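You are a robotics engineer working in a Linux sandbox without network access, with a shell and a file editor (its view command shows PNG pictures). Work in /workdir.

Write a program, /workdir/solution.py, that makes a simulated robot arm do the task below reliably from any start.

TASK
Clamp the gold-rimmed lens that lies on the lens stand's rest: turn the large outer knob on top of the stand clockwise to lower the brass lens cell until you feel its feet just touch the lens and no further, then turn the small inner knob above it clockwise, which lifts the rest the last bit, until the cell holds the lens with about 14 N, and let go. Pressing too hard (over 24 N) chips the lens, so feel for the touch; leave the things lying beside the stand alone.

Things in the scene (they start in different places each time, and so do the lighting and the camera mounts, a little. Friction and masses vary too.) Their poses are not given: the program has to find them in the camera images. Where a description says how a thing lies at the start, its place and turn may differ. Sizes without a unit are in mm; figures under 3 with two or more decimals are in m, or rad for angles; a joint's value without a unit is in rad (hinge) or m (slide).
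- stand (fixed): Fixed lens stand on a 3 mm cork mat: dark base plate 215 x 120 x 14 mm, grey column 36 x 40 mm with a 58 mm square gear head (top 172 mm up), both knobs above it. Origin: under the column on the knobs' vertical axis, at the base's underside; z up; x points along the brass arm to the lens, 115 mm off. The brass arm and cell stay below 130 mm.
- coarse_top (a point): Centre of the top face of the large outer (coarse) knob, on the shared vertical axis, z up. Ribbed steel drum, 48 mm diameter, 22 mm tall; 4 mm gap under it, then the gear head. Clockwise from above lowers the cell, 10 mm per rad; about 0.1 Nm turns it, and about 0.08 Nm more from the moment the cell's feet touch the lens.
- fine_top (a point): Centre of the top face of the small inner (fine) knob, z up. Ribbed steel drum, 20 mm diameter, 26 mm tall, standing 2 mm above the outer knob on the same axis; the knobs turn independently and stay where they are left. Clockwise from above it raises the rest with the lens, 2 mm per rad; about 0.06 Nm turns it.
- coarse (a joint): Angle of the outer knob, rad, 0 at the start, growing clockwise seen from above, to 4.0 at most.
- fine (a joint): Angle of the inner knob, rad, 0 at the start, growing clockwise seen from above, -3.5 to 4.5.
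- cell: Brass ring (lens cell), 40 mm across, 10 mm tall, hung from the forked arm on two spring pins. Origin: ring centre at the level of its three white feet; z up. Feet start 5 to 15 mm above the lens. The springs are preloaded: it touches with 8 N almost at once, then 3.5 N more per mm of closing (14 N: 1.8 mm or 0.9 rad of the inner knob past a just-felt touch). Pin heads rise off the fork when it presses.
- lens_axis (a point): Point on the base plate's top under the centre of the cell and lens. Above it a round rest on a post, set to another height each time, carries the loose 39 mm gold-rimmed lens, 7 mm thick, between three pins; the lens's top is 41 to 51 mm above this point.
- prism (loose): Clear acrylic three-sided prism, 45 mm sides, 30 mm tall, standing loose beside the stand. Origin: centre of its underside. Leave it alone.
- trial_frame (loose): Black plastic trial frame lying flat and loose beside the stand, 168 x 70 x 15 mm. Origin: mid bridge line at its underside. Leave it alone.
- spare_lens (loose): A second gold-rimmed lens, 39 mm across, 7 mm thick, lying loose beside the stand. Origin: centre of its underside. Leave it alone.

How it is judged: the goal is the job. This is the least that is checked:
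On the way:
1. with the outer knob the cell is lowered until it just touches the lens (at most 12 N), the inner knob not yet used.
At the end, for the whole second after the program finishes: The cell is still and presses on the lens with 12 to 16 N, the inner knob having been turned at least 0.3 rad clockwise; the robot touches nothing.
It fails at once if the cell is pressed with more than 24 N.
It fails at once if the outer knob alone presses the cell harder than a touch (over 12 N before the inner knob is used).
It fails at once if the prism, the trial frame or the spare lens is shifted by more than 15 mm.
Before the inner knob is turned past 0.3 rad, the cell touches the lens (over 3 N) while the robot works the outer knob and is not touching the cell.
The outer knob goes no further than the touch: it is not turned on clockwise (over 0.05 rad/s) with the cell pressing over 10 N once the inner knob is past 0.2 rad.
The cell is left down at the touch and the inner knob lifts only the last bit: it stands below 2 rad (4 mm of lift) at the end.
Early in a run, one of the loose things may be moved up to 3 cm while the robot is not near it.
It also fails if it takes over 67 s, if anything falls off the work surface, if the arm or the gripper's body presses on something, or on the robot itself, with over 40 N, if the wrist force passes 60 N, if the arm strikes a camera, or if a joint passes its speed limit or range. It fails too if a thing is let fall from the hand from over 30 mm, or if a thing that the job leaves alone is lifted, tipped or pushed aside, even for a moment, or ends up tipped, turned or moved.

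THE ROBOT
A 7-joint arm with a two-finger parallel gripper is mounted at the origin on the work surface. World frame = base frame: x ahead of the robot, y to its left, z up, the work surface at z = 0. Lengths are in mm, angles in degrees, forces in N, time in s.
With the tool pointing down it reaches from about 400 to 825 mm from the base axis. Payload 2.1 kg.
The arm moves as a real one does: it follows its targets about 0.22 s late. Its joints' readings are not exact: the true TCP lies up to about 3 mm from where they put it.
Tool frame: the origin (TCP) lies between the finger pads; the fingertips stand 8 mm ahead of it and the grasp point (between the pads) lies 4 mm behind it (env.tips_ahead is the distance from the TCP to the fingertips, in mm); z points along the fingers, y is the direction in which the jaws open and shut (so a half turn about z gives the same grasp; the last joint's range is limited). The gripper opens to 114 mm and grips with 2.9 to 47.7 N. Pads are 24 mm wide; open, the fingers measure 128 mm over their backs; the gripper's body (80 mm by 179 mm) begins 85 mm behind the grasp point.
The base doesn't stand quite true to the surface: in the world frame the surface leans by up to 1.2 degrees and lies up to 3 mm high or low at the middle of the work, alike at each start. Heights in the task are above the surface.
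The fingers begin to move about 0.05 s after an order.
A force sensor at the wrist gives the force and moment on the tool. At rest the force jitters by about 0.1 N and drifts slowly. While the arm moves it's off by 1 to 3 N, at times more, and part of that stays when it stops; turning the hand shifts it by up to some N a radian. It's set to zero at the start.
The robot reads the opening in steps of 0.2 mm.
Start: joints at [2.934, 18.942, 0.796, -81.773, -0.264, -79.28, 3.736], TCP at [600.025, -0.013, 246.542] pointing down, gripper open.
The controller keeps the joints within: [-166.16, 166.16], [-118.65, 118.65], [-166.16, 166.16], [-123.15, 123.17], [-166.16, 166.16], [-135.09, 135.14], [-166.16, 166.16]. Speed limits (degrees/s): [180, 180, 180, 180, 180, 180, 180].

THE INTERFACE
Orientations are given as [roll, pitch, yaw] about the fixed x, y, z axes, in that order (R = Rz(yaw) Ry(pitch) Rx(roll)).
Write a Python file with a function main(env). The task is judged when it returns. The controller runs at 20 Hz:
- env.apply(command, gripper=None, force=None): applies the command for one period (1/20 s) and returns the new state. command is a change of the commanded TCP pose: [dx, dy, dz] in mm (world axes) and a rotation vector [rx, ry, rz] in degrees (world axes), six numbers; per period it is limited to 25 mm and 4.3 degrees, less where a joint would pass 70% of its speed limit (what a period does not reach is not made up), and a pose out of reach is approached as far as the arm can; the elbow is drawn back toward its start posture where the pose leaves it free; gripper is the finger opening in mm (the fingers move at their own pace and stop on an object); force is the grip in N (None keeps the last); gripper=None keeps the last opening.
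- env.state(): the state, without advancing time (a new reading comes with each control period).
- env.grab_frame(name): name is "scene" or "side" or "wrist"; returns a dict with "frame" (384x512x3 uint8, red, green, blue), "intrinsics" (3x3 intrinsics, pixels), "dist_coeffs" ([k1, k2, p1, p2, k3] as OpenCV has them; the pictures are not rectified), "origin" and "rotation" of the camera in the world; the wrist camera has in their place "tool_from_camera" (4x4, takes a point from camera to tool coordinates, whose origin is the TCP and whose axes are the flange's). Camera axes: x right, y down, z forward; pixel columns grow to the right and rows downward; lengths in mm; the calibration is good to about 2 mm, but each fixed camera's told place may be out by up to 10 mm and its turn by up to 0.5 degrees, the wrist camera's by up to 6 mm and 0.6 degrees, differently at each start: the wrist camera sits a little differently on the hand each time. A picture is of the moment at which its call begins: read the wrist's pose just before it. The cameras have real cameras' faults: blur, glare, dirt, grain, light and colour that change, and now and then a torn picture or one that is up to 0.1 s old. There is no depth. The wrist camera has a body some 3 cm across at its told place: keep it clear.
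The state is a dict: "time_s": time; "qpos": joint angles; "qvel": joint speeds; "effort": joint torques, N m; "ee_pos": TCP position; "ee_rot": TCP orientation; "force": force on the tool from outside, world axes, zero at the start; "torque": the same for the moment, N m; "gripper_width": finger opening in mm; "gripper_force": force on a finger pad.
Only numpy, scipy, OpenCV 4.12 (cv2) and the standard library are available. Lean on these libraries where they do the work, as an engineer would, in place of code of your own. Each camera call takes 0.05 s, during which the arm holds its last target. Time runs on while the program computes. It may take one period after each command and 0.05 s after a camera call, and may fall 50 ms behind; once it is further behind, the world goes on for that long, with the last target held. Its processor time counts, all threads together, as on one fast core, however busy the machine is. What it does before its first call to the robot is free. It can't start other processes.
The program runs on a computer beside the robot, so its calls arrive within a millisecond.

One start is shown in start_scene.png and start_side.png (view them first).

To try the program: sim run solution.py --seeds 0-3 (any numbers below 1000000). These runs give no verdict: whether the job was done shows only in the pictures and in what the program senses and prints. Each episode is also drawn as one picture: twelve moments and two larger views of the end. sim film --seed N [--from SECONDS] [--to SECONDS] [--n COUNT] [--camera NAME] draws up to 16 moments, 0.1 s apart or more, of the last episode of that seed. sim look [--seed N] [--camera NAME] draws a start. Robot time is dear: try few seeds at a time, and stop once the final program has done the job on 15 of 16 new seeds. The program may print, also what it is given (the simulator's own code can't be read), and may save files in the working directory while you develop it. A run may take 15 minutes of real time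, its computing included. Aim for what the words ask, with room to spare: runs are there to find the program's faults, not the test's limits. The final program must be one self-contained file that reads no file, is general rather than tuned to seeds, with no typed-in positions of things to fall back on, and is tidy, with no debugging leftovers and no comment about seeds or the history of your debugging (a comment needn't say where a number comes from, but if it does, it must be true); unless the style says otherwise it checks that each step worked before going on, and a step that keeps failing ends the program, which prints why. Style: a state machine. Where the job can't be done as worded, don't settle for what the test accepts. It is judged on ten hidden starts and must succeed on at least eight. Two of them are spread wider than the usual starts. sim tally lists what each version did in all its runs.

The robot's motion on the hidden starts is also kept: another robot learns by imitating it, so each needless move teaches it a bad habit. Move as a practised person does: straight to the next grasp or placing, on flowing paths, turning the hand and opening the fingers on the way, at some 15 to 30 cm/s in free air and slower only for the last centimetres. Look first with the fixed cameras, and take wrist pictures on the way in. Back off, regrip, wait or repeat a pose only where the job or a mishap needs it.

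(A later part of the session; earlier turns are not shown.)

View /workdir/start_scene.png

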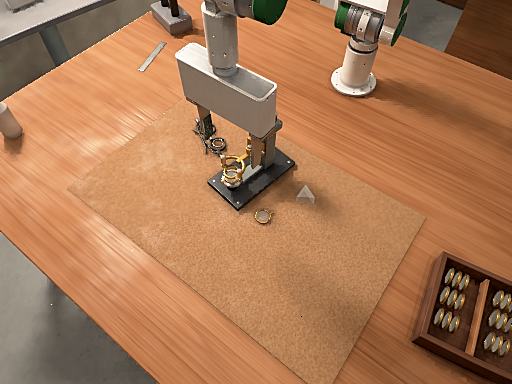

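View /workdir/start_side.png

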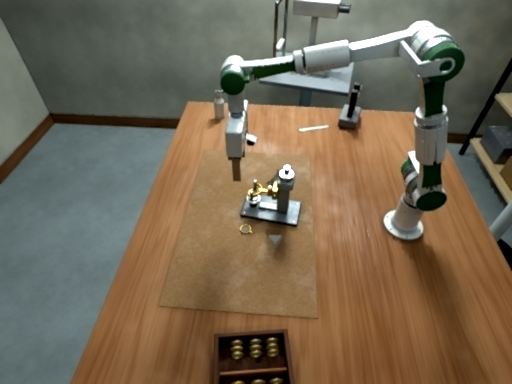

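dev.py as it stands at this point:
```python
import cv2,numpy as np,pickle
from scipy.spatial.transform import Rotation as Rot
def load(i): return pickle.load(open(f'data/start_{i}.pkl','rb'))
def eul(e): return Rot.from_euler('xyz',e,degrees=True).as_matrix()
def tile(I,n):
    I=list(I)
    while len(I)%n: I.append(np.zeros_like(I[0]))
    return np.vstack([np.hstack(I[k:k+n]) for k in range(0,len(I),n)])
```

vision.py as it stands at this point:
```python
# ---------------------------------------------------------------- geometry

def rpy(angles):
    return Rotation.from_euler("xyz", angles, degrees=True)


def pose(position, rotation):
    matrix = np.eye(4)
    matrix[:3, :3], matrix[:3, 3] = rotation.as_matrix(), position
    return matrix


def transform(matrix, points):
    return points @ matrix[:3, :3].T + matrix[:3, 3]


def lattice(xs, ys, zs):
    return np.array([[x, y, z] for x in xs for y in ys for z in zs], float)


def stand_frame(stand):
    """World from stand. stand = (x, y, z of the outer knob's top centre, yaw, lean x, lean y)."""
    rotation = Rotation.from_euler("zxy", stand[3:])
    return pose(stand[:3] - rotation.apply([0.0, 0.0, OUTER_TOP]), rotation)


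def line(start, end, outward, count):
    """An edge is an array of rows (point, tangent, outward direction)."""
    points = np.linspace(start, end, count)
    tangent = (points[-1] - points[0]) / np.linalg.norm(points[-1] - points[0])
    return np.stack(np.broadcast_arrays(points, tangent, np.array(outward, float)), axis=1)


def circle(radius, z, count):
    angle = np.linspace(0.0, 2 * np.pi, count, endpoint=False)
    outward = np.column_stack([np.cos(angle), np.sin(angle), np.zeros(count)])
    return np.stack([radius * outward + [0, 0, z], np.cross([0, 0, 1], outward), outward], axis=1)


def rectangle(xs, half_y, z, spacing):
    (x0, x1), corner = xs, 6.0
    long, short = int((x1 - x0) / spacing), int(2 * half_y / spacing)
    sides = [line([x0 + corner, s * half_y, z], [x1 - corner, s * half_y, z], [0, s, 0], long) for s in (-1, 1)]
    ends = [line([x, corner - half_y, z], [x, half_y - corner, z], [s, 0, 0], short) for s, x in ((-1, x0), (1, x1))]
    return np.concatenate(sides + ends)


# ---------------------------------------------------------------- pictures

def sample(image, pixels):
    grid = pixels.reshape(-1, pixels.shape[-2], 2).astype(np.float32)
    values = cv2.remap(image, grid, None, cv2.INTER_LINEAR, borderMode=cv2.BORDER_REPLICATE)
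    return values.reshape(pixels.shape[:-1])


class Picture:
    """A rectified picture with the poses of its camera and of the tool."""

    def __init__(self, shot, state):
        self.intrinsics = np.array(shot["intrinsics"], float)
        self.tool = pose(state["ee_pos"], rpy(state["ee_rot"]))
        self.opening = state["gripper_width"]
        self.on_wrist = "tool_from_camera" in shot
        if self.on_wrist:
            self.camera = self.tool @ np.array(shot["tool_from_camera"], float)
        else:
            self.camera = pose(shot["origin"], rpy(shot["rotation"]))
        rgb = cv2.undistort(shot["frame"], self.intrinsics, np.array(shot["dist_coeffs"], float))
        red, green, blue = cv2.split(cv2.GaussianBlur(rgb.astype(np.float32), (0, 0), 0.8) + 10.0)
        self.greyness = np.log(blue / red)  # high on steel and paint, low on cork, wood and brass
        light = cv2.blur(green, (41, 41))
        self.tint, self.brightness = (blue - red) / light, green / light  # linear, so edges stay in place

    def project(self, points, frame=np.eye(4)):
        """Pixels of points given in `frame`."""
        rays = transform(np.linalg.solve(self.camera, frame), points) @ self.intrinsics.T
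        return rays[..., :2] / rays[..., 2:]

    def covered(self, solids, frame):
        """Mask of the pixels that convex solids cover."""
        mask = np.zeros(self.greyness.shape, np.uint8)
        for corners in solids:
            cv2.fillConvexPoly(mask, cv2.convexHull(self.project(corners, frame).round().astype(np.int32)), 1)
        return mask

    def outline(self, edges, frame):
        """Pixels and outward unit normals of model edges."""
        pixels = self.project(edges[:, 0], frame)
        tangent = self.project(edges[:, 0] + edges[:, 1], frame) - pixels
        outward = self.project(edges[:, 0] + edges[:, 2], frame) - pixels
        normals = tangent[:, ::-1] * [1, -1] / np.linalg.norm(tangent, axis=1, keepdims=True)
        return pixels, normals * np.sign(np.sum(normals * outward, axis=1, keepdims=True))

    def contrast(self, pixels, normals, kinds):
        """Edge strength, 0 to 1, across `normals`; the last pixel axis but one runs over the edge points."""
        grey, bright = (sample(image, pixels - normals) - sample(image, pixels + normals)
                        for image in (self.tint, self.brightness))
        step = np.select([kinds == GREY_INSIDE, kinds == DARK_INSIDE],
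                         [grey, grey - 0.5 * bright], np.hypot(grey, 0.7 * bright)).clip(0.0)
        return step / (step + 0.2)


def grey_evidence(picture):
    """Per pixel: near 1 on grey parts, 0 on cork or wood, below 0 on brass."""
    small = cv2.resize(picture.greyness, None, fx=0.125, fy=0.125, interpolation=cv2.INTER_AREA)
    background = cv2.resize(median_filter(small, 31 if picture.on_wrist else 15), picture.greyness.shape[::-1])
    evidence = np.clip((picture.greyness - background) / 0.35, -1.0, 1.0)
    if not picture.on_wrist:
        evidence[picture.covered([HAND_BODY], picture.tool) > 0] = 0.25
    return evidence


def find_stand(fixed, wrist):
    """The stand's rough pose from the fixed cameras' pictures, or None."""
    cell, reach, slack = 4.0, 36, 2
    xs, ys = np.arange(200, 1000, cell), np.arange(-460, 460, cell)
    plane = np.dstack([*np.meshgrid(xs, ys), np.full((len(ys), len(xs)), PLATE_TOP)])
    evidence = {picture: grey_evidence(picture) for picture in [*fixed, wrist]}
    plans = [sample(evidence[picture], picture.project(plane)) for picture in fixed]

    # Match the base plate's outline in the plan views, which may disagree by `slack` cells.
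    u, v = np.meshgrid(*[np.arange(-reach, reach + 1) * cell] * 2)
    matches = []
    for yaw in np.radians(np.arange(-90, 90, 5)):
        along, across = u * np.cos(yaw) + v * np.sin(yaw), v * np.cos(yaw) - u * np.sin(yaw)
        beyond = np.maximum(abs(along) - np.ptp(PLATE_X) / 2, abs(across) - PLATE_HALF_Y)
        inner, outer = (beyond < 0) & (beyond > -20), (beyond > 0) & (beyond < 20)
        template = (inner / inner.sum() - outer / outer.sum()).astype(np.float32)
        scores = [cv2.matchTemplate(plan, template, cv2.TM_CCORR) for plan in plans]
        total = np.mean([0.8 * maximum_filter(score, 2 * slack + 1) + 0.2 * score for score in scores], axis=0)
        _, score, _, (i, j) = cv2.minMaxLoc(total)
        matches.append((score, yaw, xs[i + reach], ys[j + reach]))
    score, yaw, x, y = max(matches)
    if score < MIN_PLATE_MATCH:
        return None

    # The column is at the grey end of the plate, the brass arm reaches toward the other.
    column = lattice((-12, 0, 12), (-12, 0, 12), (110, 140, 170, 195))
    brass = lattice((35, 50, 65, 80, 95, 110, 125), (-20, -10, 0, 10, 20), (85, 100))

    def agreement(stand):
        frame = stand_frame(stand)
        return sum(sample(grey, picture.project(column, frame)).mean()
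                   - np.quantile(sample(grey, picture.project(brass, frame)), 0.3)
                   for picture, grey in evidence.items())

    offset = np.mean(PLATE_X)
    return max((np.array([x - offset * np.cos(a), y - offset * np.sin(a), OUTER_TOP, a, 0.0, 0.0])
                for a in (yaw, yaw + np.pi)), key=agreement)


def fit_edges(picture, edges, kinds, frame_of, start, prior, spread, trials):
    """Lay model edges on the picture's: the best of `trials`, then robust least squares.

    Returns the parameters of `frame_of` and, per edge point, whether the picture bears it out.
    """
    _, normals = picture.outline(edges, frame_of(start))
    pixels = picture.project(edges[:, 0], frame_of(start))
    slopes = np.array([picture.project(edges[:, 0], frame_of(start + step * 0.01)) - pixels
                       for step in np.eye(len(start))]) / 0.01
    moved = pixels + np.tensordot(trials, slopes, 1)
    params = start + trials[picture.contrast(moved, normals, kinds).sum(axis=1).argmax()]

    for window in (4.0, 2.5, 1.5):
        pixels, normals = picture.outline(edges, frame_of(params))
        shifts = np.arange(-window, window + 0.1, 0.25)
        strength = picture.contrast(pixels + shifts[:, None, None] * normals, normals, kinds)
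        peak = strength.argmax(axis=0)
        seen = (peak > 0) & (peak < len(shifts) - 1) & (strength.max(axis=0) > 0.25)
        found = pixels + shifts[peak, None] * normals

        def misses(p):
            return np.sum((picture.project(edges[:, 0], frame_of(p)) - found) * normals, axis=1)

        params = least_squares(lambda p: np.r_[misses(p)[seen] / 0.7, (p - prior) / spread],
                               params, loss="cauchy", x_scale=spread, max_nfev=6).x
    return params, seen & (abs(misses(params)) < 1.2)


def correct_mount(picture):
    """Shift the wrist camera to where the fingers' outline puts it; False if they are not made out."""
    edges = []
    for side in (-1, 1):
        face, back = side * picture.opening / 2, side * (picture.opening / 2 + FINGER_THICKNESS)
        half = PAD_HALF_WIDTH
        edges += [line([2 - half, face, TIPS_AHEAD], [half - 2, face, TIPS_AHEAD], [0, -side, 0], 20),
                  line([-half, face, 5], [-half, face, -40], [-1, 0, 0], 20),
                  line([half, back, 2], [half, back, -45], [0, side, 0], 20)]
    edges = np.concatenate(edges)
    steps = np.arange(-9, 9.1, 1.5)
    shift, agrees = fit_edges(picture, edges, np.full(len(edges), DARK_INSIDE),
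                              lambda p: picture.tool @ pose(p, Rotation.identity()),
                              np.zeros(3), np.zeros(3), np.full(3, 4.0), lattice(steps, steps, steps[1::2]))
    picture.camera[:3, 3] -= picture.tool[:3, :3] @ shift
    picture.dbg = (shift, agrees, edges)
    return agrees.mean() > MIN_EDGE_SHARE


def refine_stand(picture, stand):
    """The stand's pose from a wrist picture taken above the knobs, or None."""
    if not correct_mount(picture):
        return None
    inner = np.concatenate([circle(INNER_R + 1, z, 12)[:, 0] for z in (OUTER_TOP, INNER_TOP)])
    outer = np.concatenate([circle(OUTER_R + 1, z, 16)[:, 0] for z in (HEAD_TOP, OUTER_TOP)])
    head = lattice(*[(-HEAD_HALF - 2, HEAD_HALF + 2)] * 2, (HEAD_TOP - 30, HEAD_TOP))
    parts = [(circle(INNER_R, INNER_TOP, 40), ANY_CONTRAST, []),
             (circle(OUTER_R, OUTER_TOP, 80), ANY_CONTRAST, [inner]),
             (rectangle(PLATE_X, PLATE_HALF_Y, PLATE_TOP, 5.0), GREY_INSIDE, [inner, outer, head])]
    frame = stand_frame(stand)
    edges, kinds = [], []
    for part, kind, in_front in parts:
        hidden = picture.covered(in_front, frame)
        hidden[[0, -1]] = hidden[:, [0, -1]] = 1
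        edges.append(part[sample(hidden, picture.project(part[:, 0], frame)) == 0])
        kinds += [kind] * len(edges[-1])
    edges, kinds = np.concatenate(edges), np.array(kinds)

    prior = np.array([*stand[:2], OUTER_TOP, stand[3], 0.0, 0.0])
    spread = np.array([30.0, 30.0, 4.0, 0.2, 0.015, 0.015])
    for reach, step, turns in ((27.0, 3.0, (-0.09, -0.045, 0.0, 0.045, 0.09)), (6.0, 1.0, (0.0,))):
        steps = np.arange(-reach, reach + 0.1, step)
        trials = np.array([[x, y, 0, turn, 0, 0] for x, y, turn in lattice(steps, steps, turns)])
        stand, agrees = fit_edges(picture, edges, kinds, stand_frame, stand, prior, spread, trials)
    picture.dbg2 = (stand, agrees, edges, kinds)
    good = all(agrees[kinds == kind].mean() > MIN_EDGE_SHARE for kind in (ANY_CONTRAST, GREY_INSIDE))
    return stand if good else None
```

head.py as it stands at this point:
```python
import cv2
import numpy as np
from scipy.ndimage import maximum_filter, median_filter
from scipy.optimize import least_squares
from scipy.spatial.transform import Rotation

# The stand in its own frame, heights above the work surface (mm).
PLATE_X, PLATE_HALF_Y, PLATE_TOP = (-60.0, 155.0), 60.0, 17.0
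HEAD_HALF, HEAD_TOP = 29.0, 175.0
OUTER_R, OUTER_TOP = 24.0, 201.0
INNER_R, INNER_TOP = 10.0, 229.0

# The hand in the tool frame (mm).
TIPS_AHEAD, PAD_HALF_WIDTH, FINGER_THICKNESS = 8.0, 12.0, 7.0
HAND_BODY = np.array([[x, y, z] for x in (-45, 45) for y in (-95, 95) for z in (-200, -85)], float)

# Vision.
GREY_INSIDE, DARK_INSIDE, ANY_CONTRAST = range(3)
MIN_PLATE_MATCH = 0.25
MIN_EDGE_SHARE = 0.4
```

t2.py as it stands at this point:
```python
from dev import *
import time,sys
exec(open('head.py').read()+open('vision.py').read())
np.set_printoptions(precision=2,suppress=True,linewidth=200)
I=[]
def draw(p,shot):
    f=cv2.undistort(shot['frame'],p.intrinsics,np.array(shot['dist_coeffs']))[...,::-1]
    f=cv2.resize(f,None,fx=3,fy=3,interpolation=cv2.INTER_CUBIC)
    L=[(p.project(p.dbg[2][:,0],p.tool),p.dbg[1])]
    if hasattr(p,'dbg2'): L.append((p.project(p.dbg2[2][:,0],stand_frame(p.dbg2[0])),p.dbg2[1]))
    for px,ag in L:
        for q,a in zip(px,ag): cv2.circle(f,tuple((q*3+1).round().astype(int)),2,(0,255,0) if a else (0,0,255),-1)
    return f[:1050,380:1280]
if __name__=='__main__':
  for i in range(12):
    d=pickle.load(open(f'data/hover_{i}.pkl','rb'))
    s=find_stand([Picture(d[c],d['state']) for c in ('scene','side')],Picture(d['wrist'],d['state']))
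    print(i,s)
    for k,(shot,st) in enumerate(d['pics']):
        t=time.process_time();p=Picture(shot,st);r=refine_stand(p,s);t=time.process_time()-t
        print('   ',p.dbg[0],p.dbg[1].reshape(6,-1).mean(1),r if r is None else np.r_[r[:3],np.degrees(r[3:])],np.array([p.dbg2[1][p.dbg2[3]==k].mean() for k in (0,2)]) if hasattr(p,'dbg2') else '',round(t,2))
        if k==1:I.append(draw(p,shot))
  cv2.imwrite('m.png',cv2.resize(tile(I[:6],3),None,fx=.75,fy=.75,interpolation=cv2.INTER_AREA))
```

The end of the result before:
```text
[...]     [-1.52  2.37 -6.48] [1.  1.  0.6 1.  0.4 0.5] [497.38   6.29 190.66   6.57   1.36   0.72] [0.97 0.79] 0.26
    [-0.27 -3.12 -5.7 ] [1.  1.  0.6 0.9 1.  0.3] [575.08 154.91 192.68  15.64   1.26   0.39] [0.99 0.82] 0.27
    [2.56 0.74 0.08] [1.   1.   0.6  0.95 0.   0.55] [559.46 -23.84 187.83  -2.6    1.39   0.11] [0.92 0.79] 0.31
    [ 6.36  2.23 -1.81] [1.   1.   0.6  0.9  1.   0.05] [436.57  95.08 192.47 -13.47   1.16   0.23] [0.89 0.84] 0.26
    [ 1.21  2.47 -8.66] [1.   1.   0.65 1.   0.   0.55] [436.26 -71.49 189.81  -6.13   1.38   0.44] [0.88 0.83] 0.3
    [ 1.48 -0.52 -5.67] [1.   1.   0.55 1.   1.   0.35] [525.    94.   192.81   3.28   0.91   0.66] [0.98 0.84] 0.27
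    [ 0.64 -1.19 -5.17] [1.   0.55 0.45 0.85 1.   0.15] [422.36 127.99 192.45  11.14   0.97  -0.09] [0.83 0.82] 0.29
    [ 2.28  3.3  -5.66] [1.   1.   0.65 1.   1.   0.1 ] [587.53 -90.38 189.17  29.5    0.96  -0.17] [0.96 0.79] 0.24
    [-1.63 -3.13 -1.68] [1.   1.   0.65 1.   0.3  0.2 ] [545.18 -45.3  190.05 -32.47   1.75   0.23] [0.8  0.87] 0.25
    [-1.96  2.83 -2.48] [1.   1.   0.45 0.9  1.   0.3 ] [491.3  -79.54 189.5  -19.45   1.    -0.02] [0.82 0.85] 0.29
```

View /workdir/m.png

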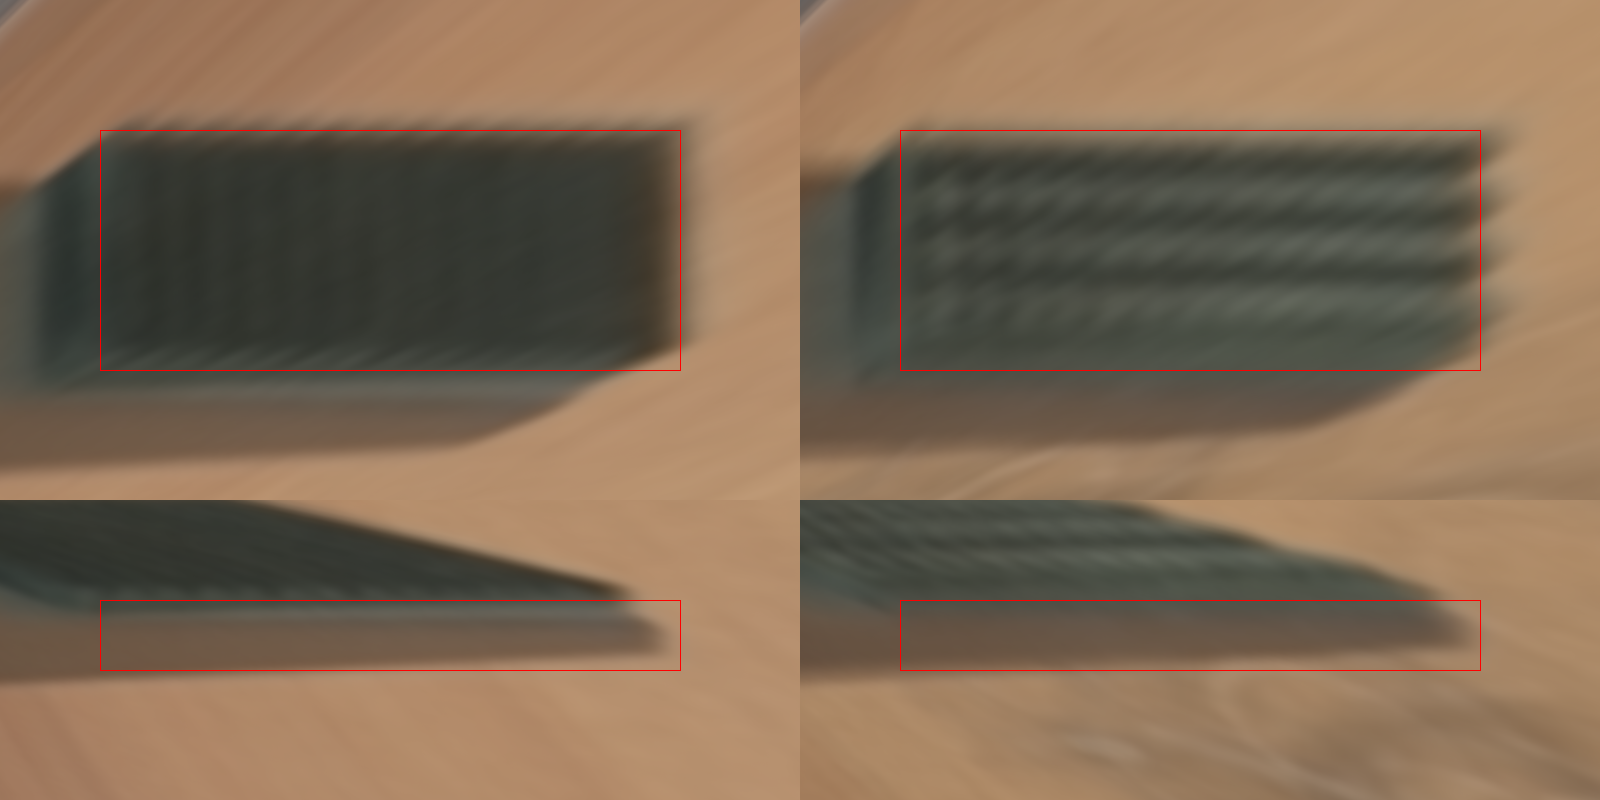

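```bash
cd /workdir; python3 - <<'E'
s=open('vision.py').read()
a=s.index("def correct_mount"); b=s.index("def refine_stand")
s=s[:a]+'''def correct_mount(picture):
    """Move the wrist camera to where the fingers' outline puts it; False if they are not made out."""
    edges = []
    for side in (-1, 1):
        def point(x, behind_face, z):
            return [x, side * (picture.opening / 2 + behind_face), z]

        half, (tip_back, root_back) = PAD_HALF_WIDTH, FINGER_BACK
        edges += [line(point(2 - half, PAD_RELIEF, TIPS_AHEAD), point(half - 2, PAD_RELIEF, TIPS_AHEAD), [0, -side, 0], 20),
                  line(point(-half, PAD_RELIEF, 5), point(-half, PAD_RELIEF, -40), [-1, 0, 0], 20),
                  line(point(half, tip_back, 2), point(half, root_back, -50), [0, side, 0], 30)]
    edges = np.concatenate(edges)

    def hand_frame(p):
        return picture.tool @ pose(p[:3], Rotation.from_euler("z", p[3]))

    steps = np.arange(-9, 9.1, 1.5)
    trials = np.pad(lattice(steps, steps, steps[::2]), ((0, 0), (0, 1)))
    fit, agrees = fit_edges(picture, edges, np.full(len(edges), DARK_INSIDE), hand_frame,
                            np.zeros(4), np.zeros(4), np.array([4.0, 4.0, 4.0, 0.01]), trials)
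    picture.camera = picture.tool @ np.linalg.solve(hand_frame(fit), picture.camera)
    picture.dbg = (fit, agrees, edges)
    return agrees.mean() > MIN_EDGE_SHARE


'''+s[b:]
open('vision.py','w').write(s)
s=open('head.py').read()
s=s.replace("TIPS_AHEAD, PAD_HALF_WIDTH, FINGER_THICKNESS = 8.0, 12.0, 7.0","TIPS_AHEAD, PAD_HALF_WIDTH = 8.0, 12.0\nPAD_RELIEF, FINGER_BACK = 0.8, (6.2, 8.6)")
open('head.py','w').write(s)
s=open('t2.py').read().replace("p.dbg[1].reshape(6,-1).mean(1)","np.array([a.mean() for a in np.split(p.dbg[1],[20,40,70,90,110])])").replace("p.dbg[0],","p.dbg[0]*[1,1,1,57.3],")
open('t2.py','w').write(s)
E
OMP_NUM_THREADS=1 python3 t2.py | awk 'NR%4==3'
cat > probe_main.py <<'E'
import pickle,time
def main(env):
    d={'state':env.state()};log=[];d['log']=log
    name='data/p_%d.pkl'%(time.time()*1e6)
    for c in ('scene','side','wrist'): d[c]=env.grab_frame(c)
    s=find_stand([Picture(d[c],d['state']) for c in ('scene','side')],Picture(d['wrist'],d['state']))
    C={'p':np.array([600.025,-0.013,246.542]),'R':rpy([180,0,0])}
    def step(p,R,tag,g=None,f=None):
        st=env.apply([*(p-C['p']),*(R*C['R'].inv()).as_rotvec(degrees=True)],gripper=g,force=f);C['p']=np.array(p,float);C['R']=R
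        log.append((tag,st,C['p'].copy(),R.as_rotvec()));return st
    def move(p,R,n,tag,g=None):
        p0,R0=C['p'],C['R'];v=(R*R0.inv()).as_rotvec()
        for k in range(1,n+1):
            t=k/n;m=t*t*(3-2*t);step(p0+(np.array(p)-p0)*m,Rotation.from_rotvec(v*m)*R0,tag,g)
    def hold(n,tag,g=None,f=None):
        return np.mean([step(C['p'],C['R'],tag,g,f)['force'] for _ in range(n)][n//2:],0)
    move([s[0],s[1],262],rpy([180,0,30]),24,'a',90);hold(6,'a')
    st=env.state();sh=env.grab_frame('wrist');d['pics']=[(sh,st)];s=refine_stand(Picture(sh,st),s);d['fine']=s
    L=Rotation.from_euler('xy',s[4:]);ax=L.apply([0,0,1]);R=L*rpy([180,0,30])
    move(s[:3]+ax*(246-s[2]),R,14,'b',8);b=hold(14,'b')
    for k in range(150):
        st=step(C['p']-ax*.3,R,'probe')
        if st['force'][2]-b[2]>3:break
    top=st['ee_pos'][2]-8-28;print('vision',s,'touch top',top,top-s[2])
    move(C['p']+ax*8,R,6,'c');hold(12,'c',75)
    st=env.state();d['pics'].append((env.grab_frame('wrist'),st))
    move(s[:3]+ax*(top-s[2]-6),R,14,'c');b=hold(12,'d')
    st=env.state();d['pics'].append((env.grab_frame('wrist'),st))
    hold(24,'grip',30,25)
    pickle.dump(d,open(name,'wb'))
    T=[]
    for k in range(170):
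        F=env.state()['force']-b
        st=step(C['p']+0.02*F,Rotation.from_rotvec(-ax*0.2*.05*min(1,(k+1)/4))*C['R'],'turn');T.append(st['torque'][2])
        if k>40 and np.mean(T[-5:])-np.median(T[20:-8])>0.06:break
    hold(12,'stop');hold(12,'open',75)
    pickle.dump(d,open(name,'wb'))
E
cat head.py vision.py probe_main.py > probe.py; sim run probe.py --seeds 0-2
```

```text
    [ 0.79  0.68 -3.23 -0.05] [1. 1. 1. 1. 1. 1.] [ 482.75 -106.71  193.57   17.35    0.93    0.5 ] [0.98 0.71] 0.28
    [-3.52  1.74  0.44  0.37] [1.   1.   1.   0.65 1.   0.23] [587.91 -88.15 192.76 -13.27   1.18   0.03] [0.82 0.73] 0.25
    [-2.72  2.28 -3.32 -0.48] [1.   1.   1.   0.95 0.95 1.  ] [498.4    6.74 193.85   6.11   1.39   0.72] [0.97 0.78] 0.27
    [-1.78 -3.42 -2.04 -0.26] [1.   1.   1.   0.95 0.9  1.  ] [576.52 155.41 196.35  15.39   1.25   0.41] [0.99 0.81] 0.28
    [ 1.65  0.8   3.27 -0.03] [1.   1.   1.   0.95 0.1  1.  ] [560.21 -23.33 190.94  -2.59   1.39   0.12] [0.92 0.78] 0.28
    [4.78 2.29 1.37 0.49] [1.   1.   1.   0.95 0.95 0.77] [437.91  95.99 195.68 -13.     1.17   0.23] [0.89 0.82] 0.27
    [ 0.39  2.49 -5.46  0.08] [1.   0.85 1.   1.   0.35 1.  ] [436.94 -71.11 192.9   -6.09   1.4    0.42] [0.87 0.85] 0.28
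    [ 0.31 -0.71 -2.61  0.13] [1.   0.45 1.   1.   1.   1.  ] [526.1   94.44 195.89   3.42   0.9    0.65] [0.98 0.82] 0.29
    [-0.75 -0.98 -2.23  1.17] [0.95 1.   1.   1.   1.   1.  ] [423.51 128.88 195.89  12.38   0.94  -0.01] [0.82 0.82] 0.28
    [ 0.8   3.32 -2.65  0.38] [1. 1. 1. 1. 1. 1.] [588.86 -89.61 192.14  29.87   0.97  -0.17] [0.96 0.78] 0.23
    [-2.64 -3.24  1.56 -0.5 ] [1.   1.   1.   1.   1.   0.67] [545.97 -44.92 193.21 -32.97   1.75   0.21] [0.8  0.88] 0.27
    [-3.31  2.99  0.71  0.32] [0.95 1.   1.   0.95 1.   0.17] [492.41 -78.8  192.57 -19.06   0.97   0.  ] [0.83 0.83] 0.22
seed 0: ran (16.23 s, 0.08 s of it while the program computed)
  peaks (forces smoothed over 0.04 s; joint_speed as a share of its limit): {'wrist_N': 5.39, 'joint_speed': 0.4}
  printed:
    vision [4.99537074e+02 6.53630236e+00 1.94626212e+02 1.01527405e-01
     2.43506326e-02 1.12810973e-02] touch top 200.8980384932932 6.271826755051848
seed 1: ran (14.78 s, 0.08 s of it while the program computed)
  peaks (forces smoothed over 0.04 s; joint_speed as a share of its limit): {'wrist_N': 5.6, 'joint_speed': 0.21}
  printed:
    vision [5.76451923e+02 1.55416162e+02 1.96416274e+02 2.66403415e-01
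     2.12523534e-02 5.99360146e-03] touch top 202.80098315899951 6.3847094566498015
seed 2: ran (18.61 s, 0.06 s of it while the program computed)
  peaks (forces smoothed over 0.04 s; joint_speed as a share of its limit): {'wrist_N': 7.98, 'joint_speed': 0.23}
  printed:
    vision [ 5.87885228e+02 -8.78508536e+01  1.93582516e+02 -2.30646027e-01
      2.00927715e-02  1.57221146e-03] touch top 198.65170825441874 5.069191964824228
seed 0 drawn, picture: /workdir/pics/film_47_0.png
seed 1 drawn, picture: /workdir/pics/film_47_1.png
seed 2 drawn, picture: /workdir/pics/film_47_2.png
3 run
```

```bash
cd /workdir; cat >> dev.py <<'E'
def plot(series,w=900,h=170,title=''):
    """series: list of (label,t,Y)"""
    out=[]
    for lab,t,Y in series:
        Y=np.array(Y,float).reshape(len(t),-1);t=np.array(t);im=np.full((h,w,3),255,np.uint8);lo,hi=np.nanmin(Y),np.nanmax(Y);hi=max(hi,lo+1e-6)
        X=50+(t-t[0])/(t[-1]-t[0])*(w-55);f=lambda y:h-8-(y-lo)/(hi-lo)*(h-22)
        for v in np.linspace(lo,hi,5): cv2.line(im,(50,int(f(v))),(w,int(f(v))),(225,225,225));cv2.putText(im,'%.3g'%v,(0,int(f(v))+4),0,.38,(0,0,0))
        for s in range(int(t[0])+1,int(t[-1])+1):
            x=int(np.interp(s,t,X));cv2.line(im,(x,0),(x,h),(225,225,225));cv2.putText(im,str(s),(x,h-1),0,.35,(0,0,0))
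        for k in range(Y.shape[1]):
            ok=np.isfinite(Y[:,k]);cv2.polylines(im,[np.c_[X,f(Y[:,k])][ok].astype(np.int32)],False,[(0,0,220),(0,150,0),(220,0,0),(0,0,0)][k%4],1,cv2.LINE_AA)
        cv2.putText(im,lab,(55,11),0,.42,(0,0,0));out.append(im)
    return np.vstack(out)
E
cat > pl.py <<'E'
from dev import *
import glob
I=[]
for f in sorted(glob.glob('data/p_*.pkl')):
    d=pickle.load(open(f,'rb'));L=[l for l in d['log'] if l[0] in('d','grip','turn','stop','open')]
    t=[l[1]['time_s'] for l in L];g=lambda k:np.array([l[1][k] for l in L]);P=np.array([l[2] for l in L])
    I.append(plot([('F %s'%d['fine'][:2].round(),t,g('force')),('Txy',t,g('torque')[:,:2]),('Tz',t,g('torque')[:,2]),('ee-vision',t,g('ee_pos')-[*d['fine'][:2],P[0,2]]),('cmd-vision',t,P-[*d['fine'][:2],P[0,2]]),('yaw',t,g('ee_rot')[:,2]),('w',t,g('gripper_width').clip(0,50)),('eff7',t,g('effort')[:,6]),('qv7',t,g('qvel')[:,6])],w=660))
cv2.imwrite('m.png',np.hstack(I))
E
python3 pl.py
```

View /workdir/m.png

View /workdir/pics/film_47_0.png

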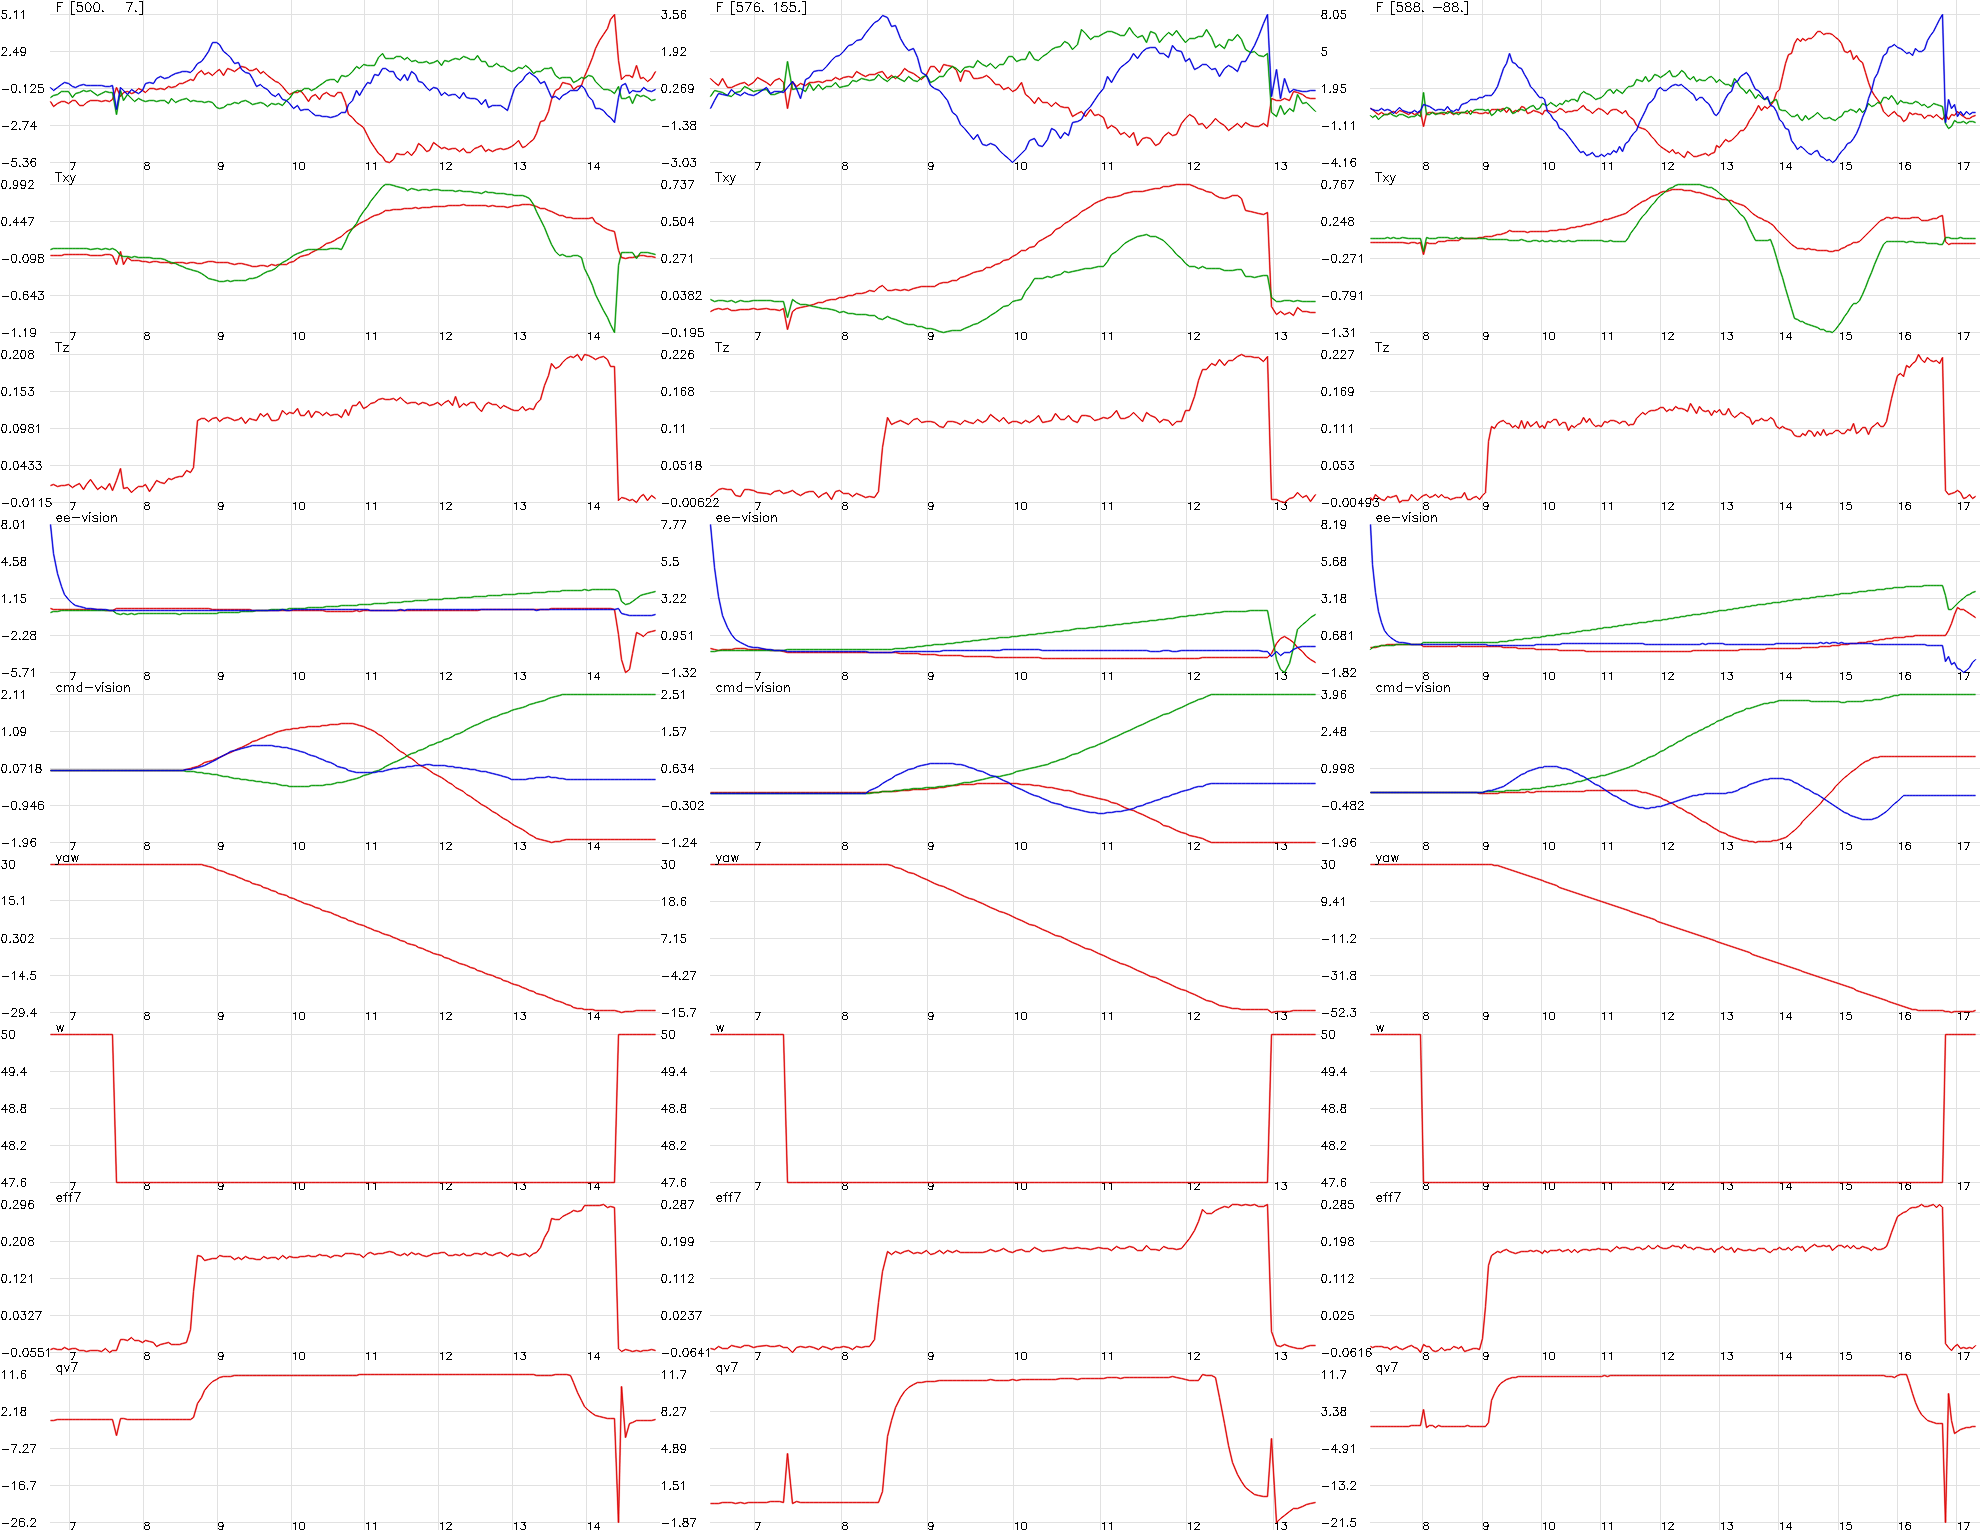

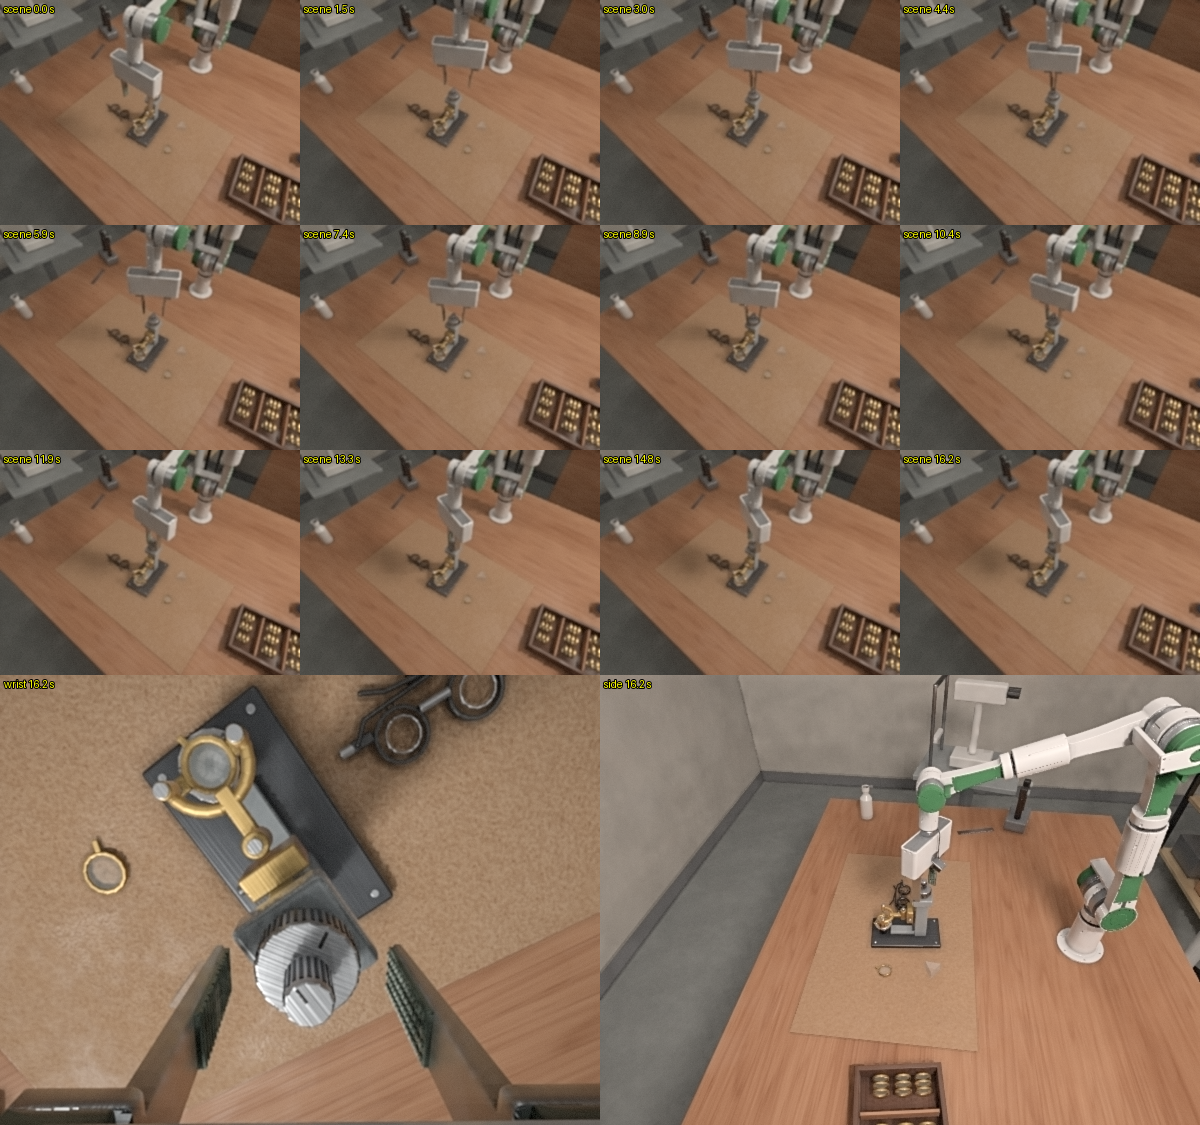

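```bash
cd /workdir; cat > t4.py <<'E'
from t2 import *
import glob
np.set_printoptions(precision=3)
for f,top in zip(sorted(glob.glob('data/p_*.pkl')),(200.9,202.8,198.65)):
    d=pickle.load(open(f,'rb'));L=[l for l in d['log'] if l[0] in('turn','stop','open')]
    for l in L[:8]+L[-36:-8]: s=l[1];print(l[0],round(s['time_s'],2),'%.4f %.4f  %.3f %.3f'%(np.radians(30-s['ee_rot'][2]),np.radians(s['qpos'][6]),s['torque'][2],s['effort'][6]))
    L=[l for l in d['log'] if l[0]=='turn'];A=[];b=[]
    for l in L: A.append(np.c_[np.eye(2),-eul(l[1]['ee_rot'])[:2,:2]]);b.append(l[1]['ee_pos'][:2])
    x=np.linalg.lstsq(np.vstack(A),np.hstack(b),rcond=None)[0];print('axis',x,'vision',d['fine'][:3],top)
E
python3 t4.py
```

```bash
cd /workdir; cat > t5.py <<'E'
from t2 import *
import glob,t2
# per-part scale seen in the picture, with the knob's true height from touch
rows=[]
for i in range(12):
    d=pickle.load(open(f'data/hover_{i}.pkl','rb'));shot,st=d['pics'][2];p=Picture(shot,st);s=refine_stand(p,np.r_[d['coarse'][:2],201,d['coarse'][3],0,0])
    top=200.8+0.017*(s[1]-6)-0.007*(s[0]-500)
    _,ag,E,K=p.dbg2;px,n=p.outline(E,stand_frame(s));sh=np.arange(-2,2.01,.1)
    c=p.contrast(px+sh[:,None,None]*n,n,K);found=px+sh[c.argmax(0),None]*n
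    def res(q):
        P=E[:,0].copy();o=E[:,2];z=P[:,2].copy()
        P+=o*np.select([z==229,z==201,o[:,0]>.5,o[:,0]<-.5],[q[5],q[6],q[7],q[8]],q[9])[:,None]
        return np.r_[((p.project(P,stand_frame(np.r_[q[:2],top,q[2:5]]))-found)*n).sum(1)[c.max(0)>.25],(q[3:5]-[.017,.007])*300,q[5:]*.1]
    q=least_squares(res,np.r_[s[:2],s[3:],0,0,0,0,0],loss='cauchy').x;rows.append(q[5:]);print(round(s[2]-top,1),q[:2]-s[:2],q[5:])
print(np.median(rows,0))
E
python3 t5.py
```

```text
turn 8.58 0.0005 -0.4701  0.035 -0.034
turn 8.63 0.0005 -0.4701  0.032 -0.002
turn 8.68 0.0006 -0.4701  0.039 0.090
turn 8.73 0.0014 -0.4692  0.110 0.173
turn 8.78 0.0055 -0.4650  0.113 0.172
turn 8.83 0.0112 -0.4593  0.112 0.163
turn 8.88 0.0183 -0.4522  0.108 0.166
turn 8.93 0.0263 -0.4442  0.112 0.166
turn 13.18 0.8743 0.3998  0.124 0.178
turn 13.23 0.8842 0.4098  0.126 0.172
turn 13.28 0.8941 0.4198  0.126 0.178
turn 13.33 0.9039 0.4297  0.134 0.181
turn 13.38 0.9136 0.4396  0.141 0.194
turn 13.43 0.9232 0.4493  0.161 0.217
turn 13.48 0.9329 0.4591  0.175 0.234
turn 13.53 0.9426 0.4689  0.193 0.262
turn 13.58 0.9527 0.4791  0.186 0.260
turn 13.63 0.9629 0.4892  0.189 0.260
turn 13.68 0.9730 0.4994  0.195 0.267
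turn 13.73 0.9831 0.5095  0.202 0.271
stop 13.78 0.9932 0.5196  0.203 0.275
stop 13.83 1.0025 0.5288  0.202 0.280
stop 13.88 1.0097 0.5360  0.208 0.279
stop 13.93 1.0149 0.5412  0.198 0.281
stop 13.98 1.0185 0.5448  0.208 0.293
stop 14.03 1.0209 0.5473  0.206 0.292
stop 14.08 1.0225 0.5489  0.203 0.294
stop 14.13 1.0234 0.5500  0.200 0.292
stop 14.18 1.0240 0.5508  0.202 0.293
stop 14.23 1.0243 0.5514  0.203 0.296
stop 14.28 1.0246 0.5517  0.200 0.289
stop 14.33 1.0247 0.5520  0.189 0.291
open 14.38 1.0249 0.5522  0.188 0.288
open 14.43 1.0300 0.5577  -0.009 -0.047
open 14.48 1.0366 0.5635  -0.005 -0.054
open 14.53 1.0330 0.5594  -0.006 -0.050
axis [501.722   7.189   2.25    0.136] vision [499.537   6.536 194.626] 200.9
turn 8.33 0.0001 -0.2112  0.002 -0.052
turn 8.38 0.0001 -0.2113  0.001 -0.034
turn 8.43 0.0001 -0.2114  0.010 0.054
turn 8.48 0.0005 -0.2111  0.079 0.127
turn 8.53 0.0037 -0.2079  0.126 0.174
turn 8.58 0.0099 -0.2021  0.116 0.167
turn 8.63 0.0173 -0.1950  0.118 0.175
turn 8.68 0.0256 -0.1870  0.122 0.170
turn 11.73 0.6338 0.4067  0.124 0.185
turn 11.78 0.6438 0.4167  0.122 0.181
turn 11.83 0.6538 0.4266  0.114 0.181
turn 11.88 0.6638 0.4366  0.121 0.180
turn 11.93 0.6738 0.4465  0.121 0.183
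turn 11.98 0.6837 0.4563  0.138 0.194
turn 12.03 0.6935 0.4660  0.138 0.205
turn 12.08 0.7032 0.4758  0.159 0.224
turn 12.13 0.7130 0.4855  0.184 0.245
turn 12.18 0.7228 0.4952  0.201 0.274
turn 12.23 0.7329 0.5053  0.202 0.265
turn 12.28 0.7431 0.5154  0.212 0.264
stop 12.33 0.7532 0.5255  0.208 0.271
stop 12.38 0.7625 0.5347  0.217 0.276
stop 12.43 0.7697 0.5419  0.208 0.282
stop 12.48 0.7750 0.5472  0.216 0.278
stop 12.53 0.7787 0.5510  0.216 0.285
stop 12.58 0.7813 0.5536  0.223 0.285
stop 12.63 0.7831 0.5554  0.226 0.284
stop 12.68 0.7839 0.5567  0.221 0.287
stop 12.73 0.7844 0.5577  0.222 0.284
stop 12.78 0.7847 0.5584  0.221 0.285
stop 12.83 0.7848 0.5590  0.221 0.281
stop 12.88 0.7849 0.5594  0.214 0.282
open 12.93 0.7850 0.5598  0.221 0.287
open 12.98 0.7975 0.5727  -0.003 -0.015
open 13.03 0.7967 0.5700  -0.002 -0.049
open 13.08 0.7967 0.5685  -0.005 -0.051
axis [579.017 156.972   3.08    0.039] vision [576.452 155.416 196.416] 202.8
turn 8.96 0.0000 -0.6240  -0.001 -0.055
turn 9.01 0.0001 -0.6240  0.005 -0.029
turn 9.06 0.0001 -0.6240  0.009 0.046
turn 9.11 0.0006 -0.6236  0.089 0.142
turn 9.16 0.0041 -0.6200  0.114 0.165
turn 9.21 0.0102 -0.6142  0.110 0.169
turn 9.26 0.0175 -0.6072  0.118 0.174
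turn 9.31 0.0258 -0.5993  0.121 0.171
turn 15.56 1.2741 0.6329  0.111 0.176
turn 15.61 1.2841 0.6429  0.114 0.183
turn 15.66 1.2941 0.6529  0.119 0.178
turn 15.71 1.3041 0.6629  0.112 0.179
turn 15.76 1.3141 0.6729  0.114 0.180
turn 15.81 1.3239 0.6827  0.122 0.186
turn 15.86 1.3336 0.6924  0.135 0.197
turn 15.91 1.3432 0.7022  0.158 0.218
turn 15.96 1.3528 0.7118  0.176 0.236
turn 16.01 1.3624 0.7214  0.193 0.257
turn 16.06 1.3724 0.7314  0.196 0.261
turn 16.11 1.3826 0.7417  0.192 0.266
stop 16.16 1.3928 0.7518  0.208 0.268
stop 16.21 1.4020 0.7611  0.206 0.273
stop 16.26 1.4093 0.7684  0.212 0.276
stop 16.31 1.4148 0.7738  0.215 0.276
stop 16.36 1.4186 0.7777  0.227 0.278
stop 16.41 1.4210 0.7805  0.219 0.283
stop 16.46 1.4224 0.7824  0.213 0.278
stop 16.51 1.4233 0.7838  0.221 0.280
stop 16.56 1.4239 0.7848  0.217 0.281
stop 16.61 1.4243 0.7856  0.214 0.285
stop 16.66 1.4245 0.7862  0.216 0.276
stop 16.71 1.4247 0.7868  0.211 0.285
open 16.76 1.4247 0.7872  0.222 0.278
open 16.81 1.4354 0.7977  0.012 -0.042
open 16.86 1.4334 0.7951  0.007 -0.050
open 16.91 1.4371 0.7988  0.009 -0.057
axis [590.385 -86.157   2.984  -0.081] vision [587.885 -87.851 193.583] 198.65
```

```text
-6.6 [2.33 1.15] [-0.69 -0.91 -3.65  1.65 -0.57]
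-4.8 [1.89 1.07] [-0.69 -1.01 -2.23  0.31 -0.37]
-6.2 [1.51 1.19] [ 0.03 -0.72 -4.4   1.64 -0.8 ]
-6.8 [2.   1.25] [-0.32 -0.62 -3.37  1.01 -0.83]
-8.8 [2.41 1.73] [-0.77 -1.06 -3.16  1.24 -0.84]
-6.6 [1.47 1.07] [-0.68 -0.64 -1.9  -0.4  -0.9 ]
-5.5 [1.51 1.3 ] [-0.03 -0.79 -3.64  1.86 -0.66]
-6.4 [1.78 1.36] [-0.38 -0.59 -4.19  1.43 -1.09]
-8.3 [2.5  1.45] [-0.24 -0.98 -5.76  3.72 -0.71]
-6.7 [1.64 1.57] [-0.17 -0.64 -3.83  0.11 -0.72]
-6.4 [2.02 1.39] [-0.31 -0.8  -2.93  0.64 -0.81]
-7.1 [1.9  1.31] [ 0.15 -0.91 -1.81 -0.15 -0.68]
[-0.32 -0.79 -3.51  1.13 -0.76]
```

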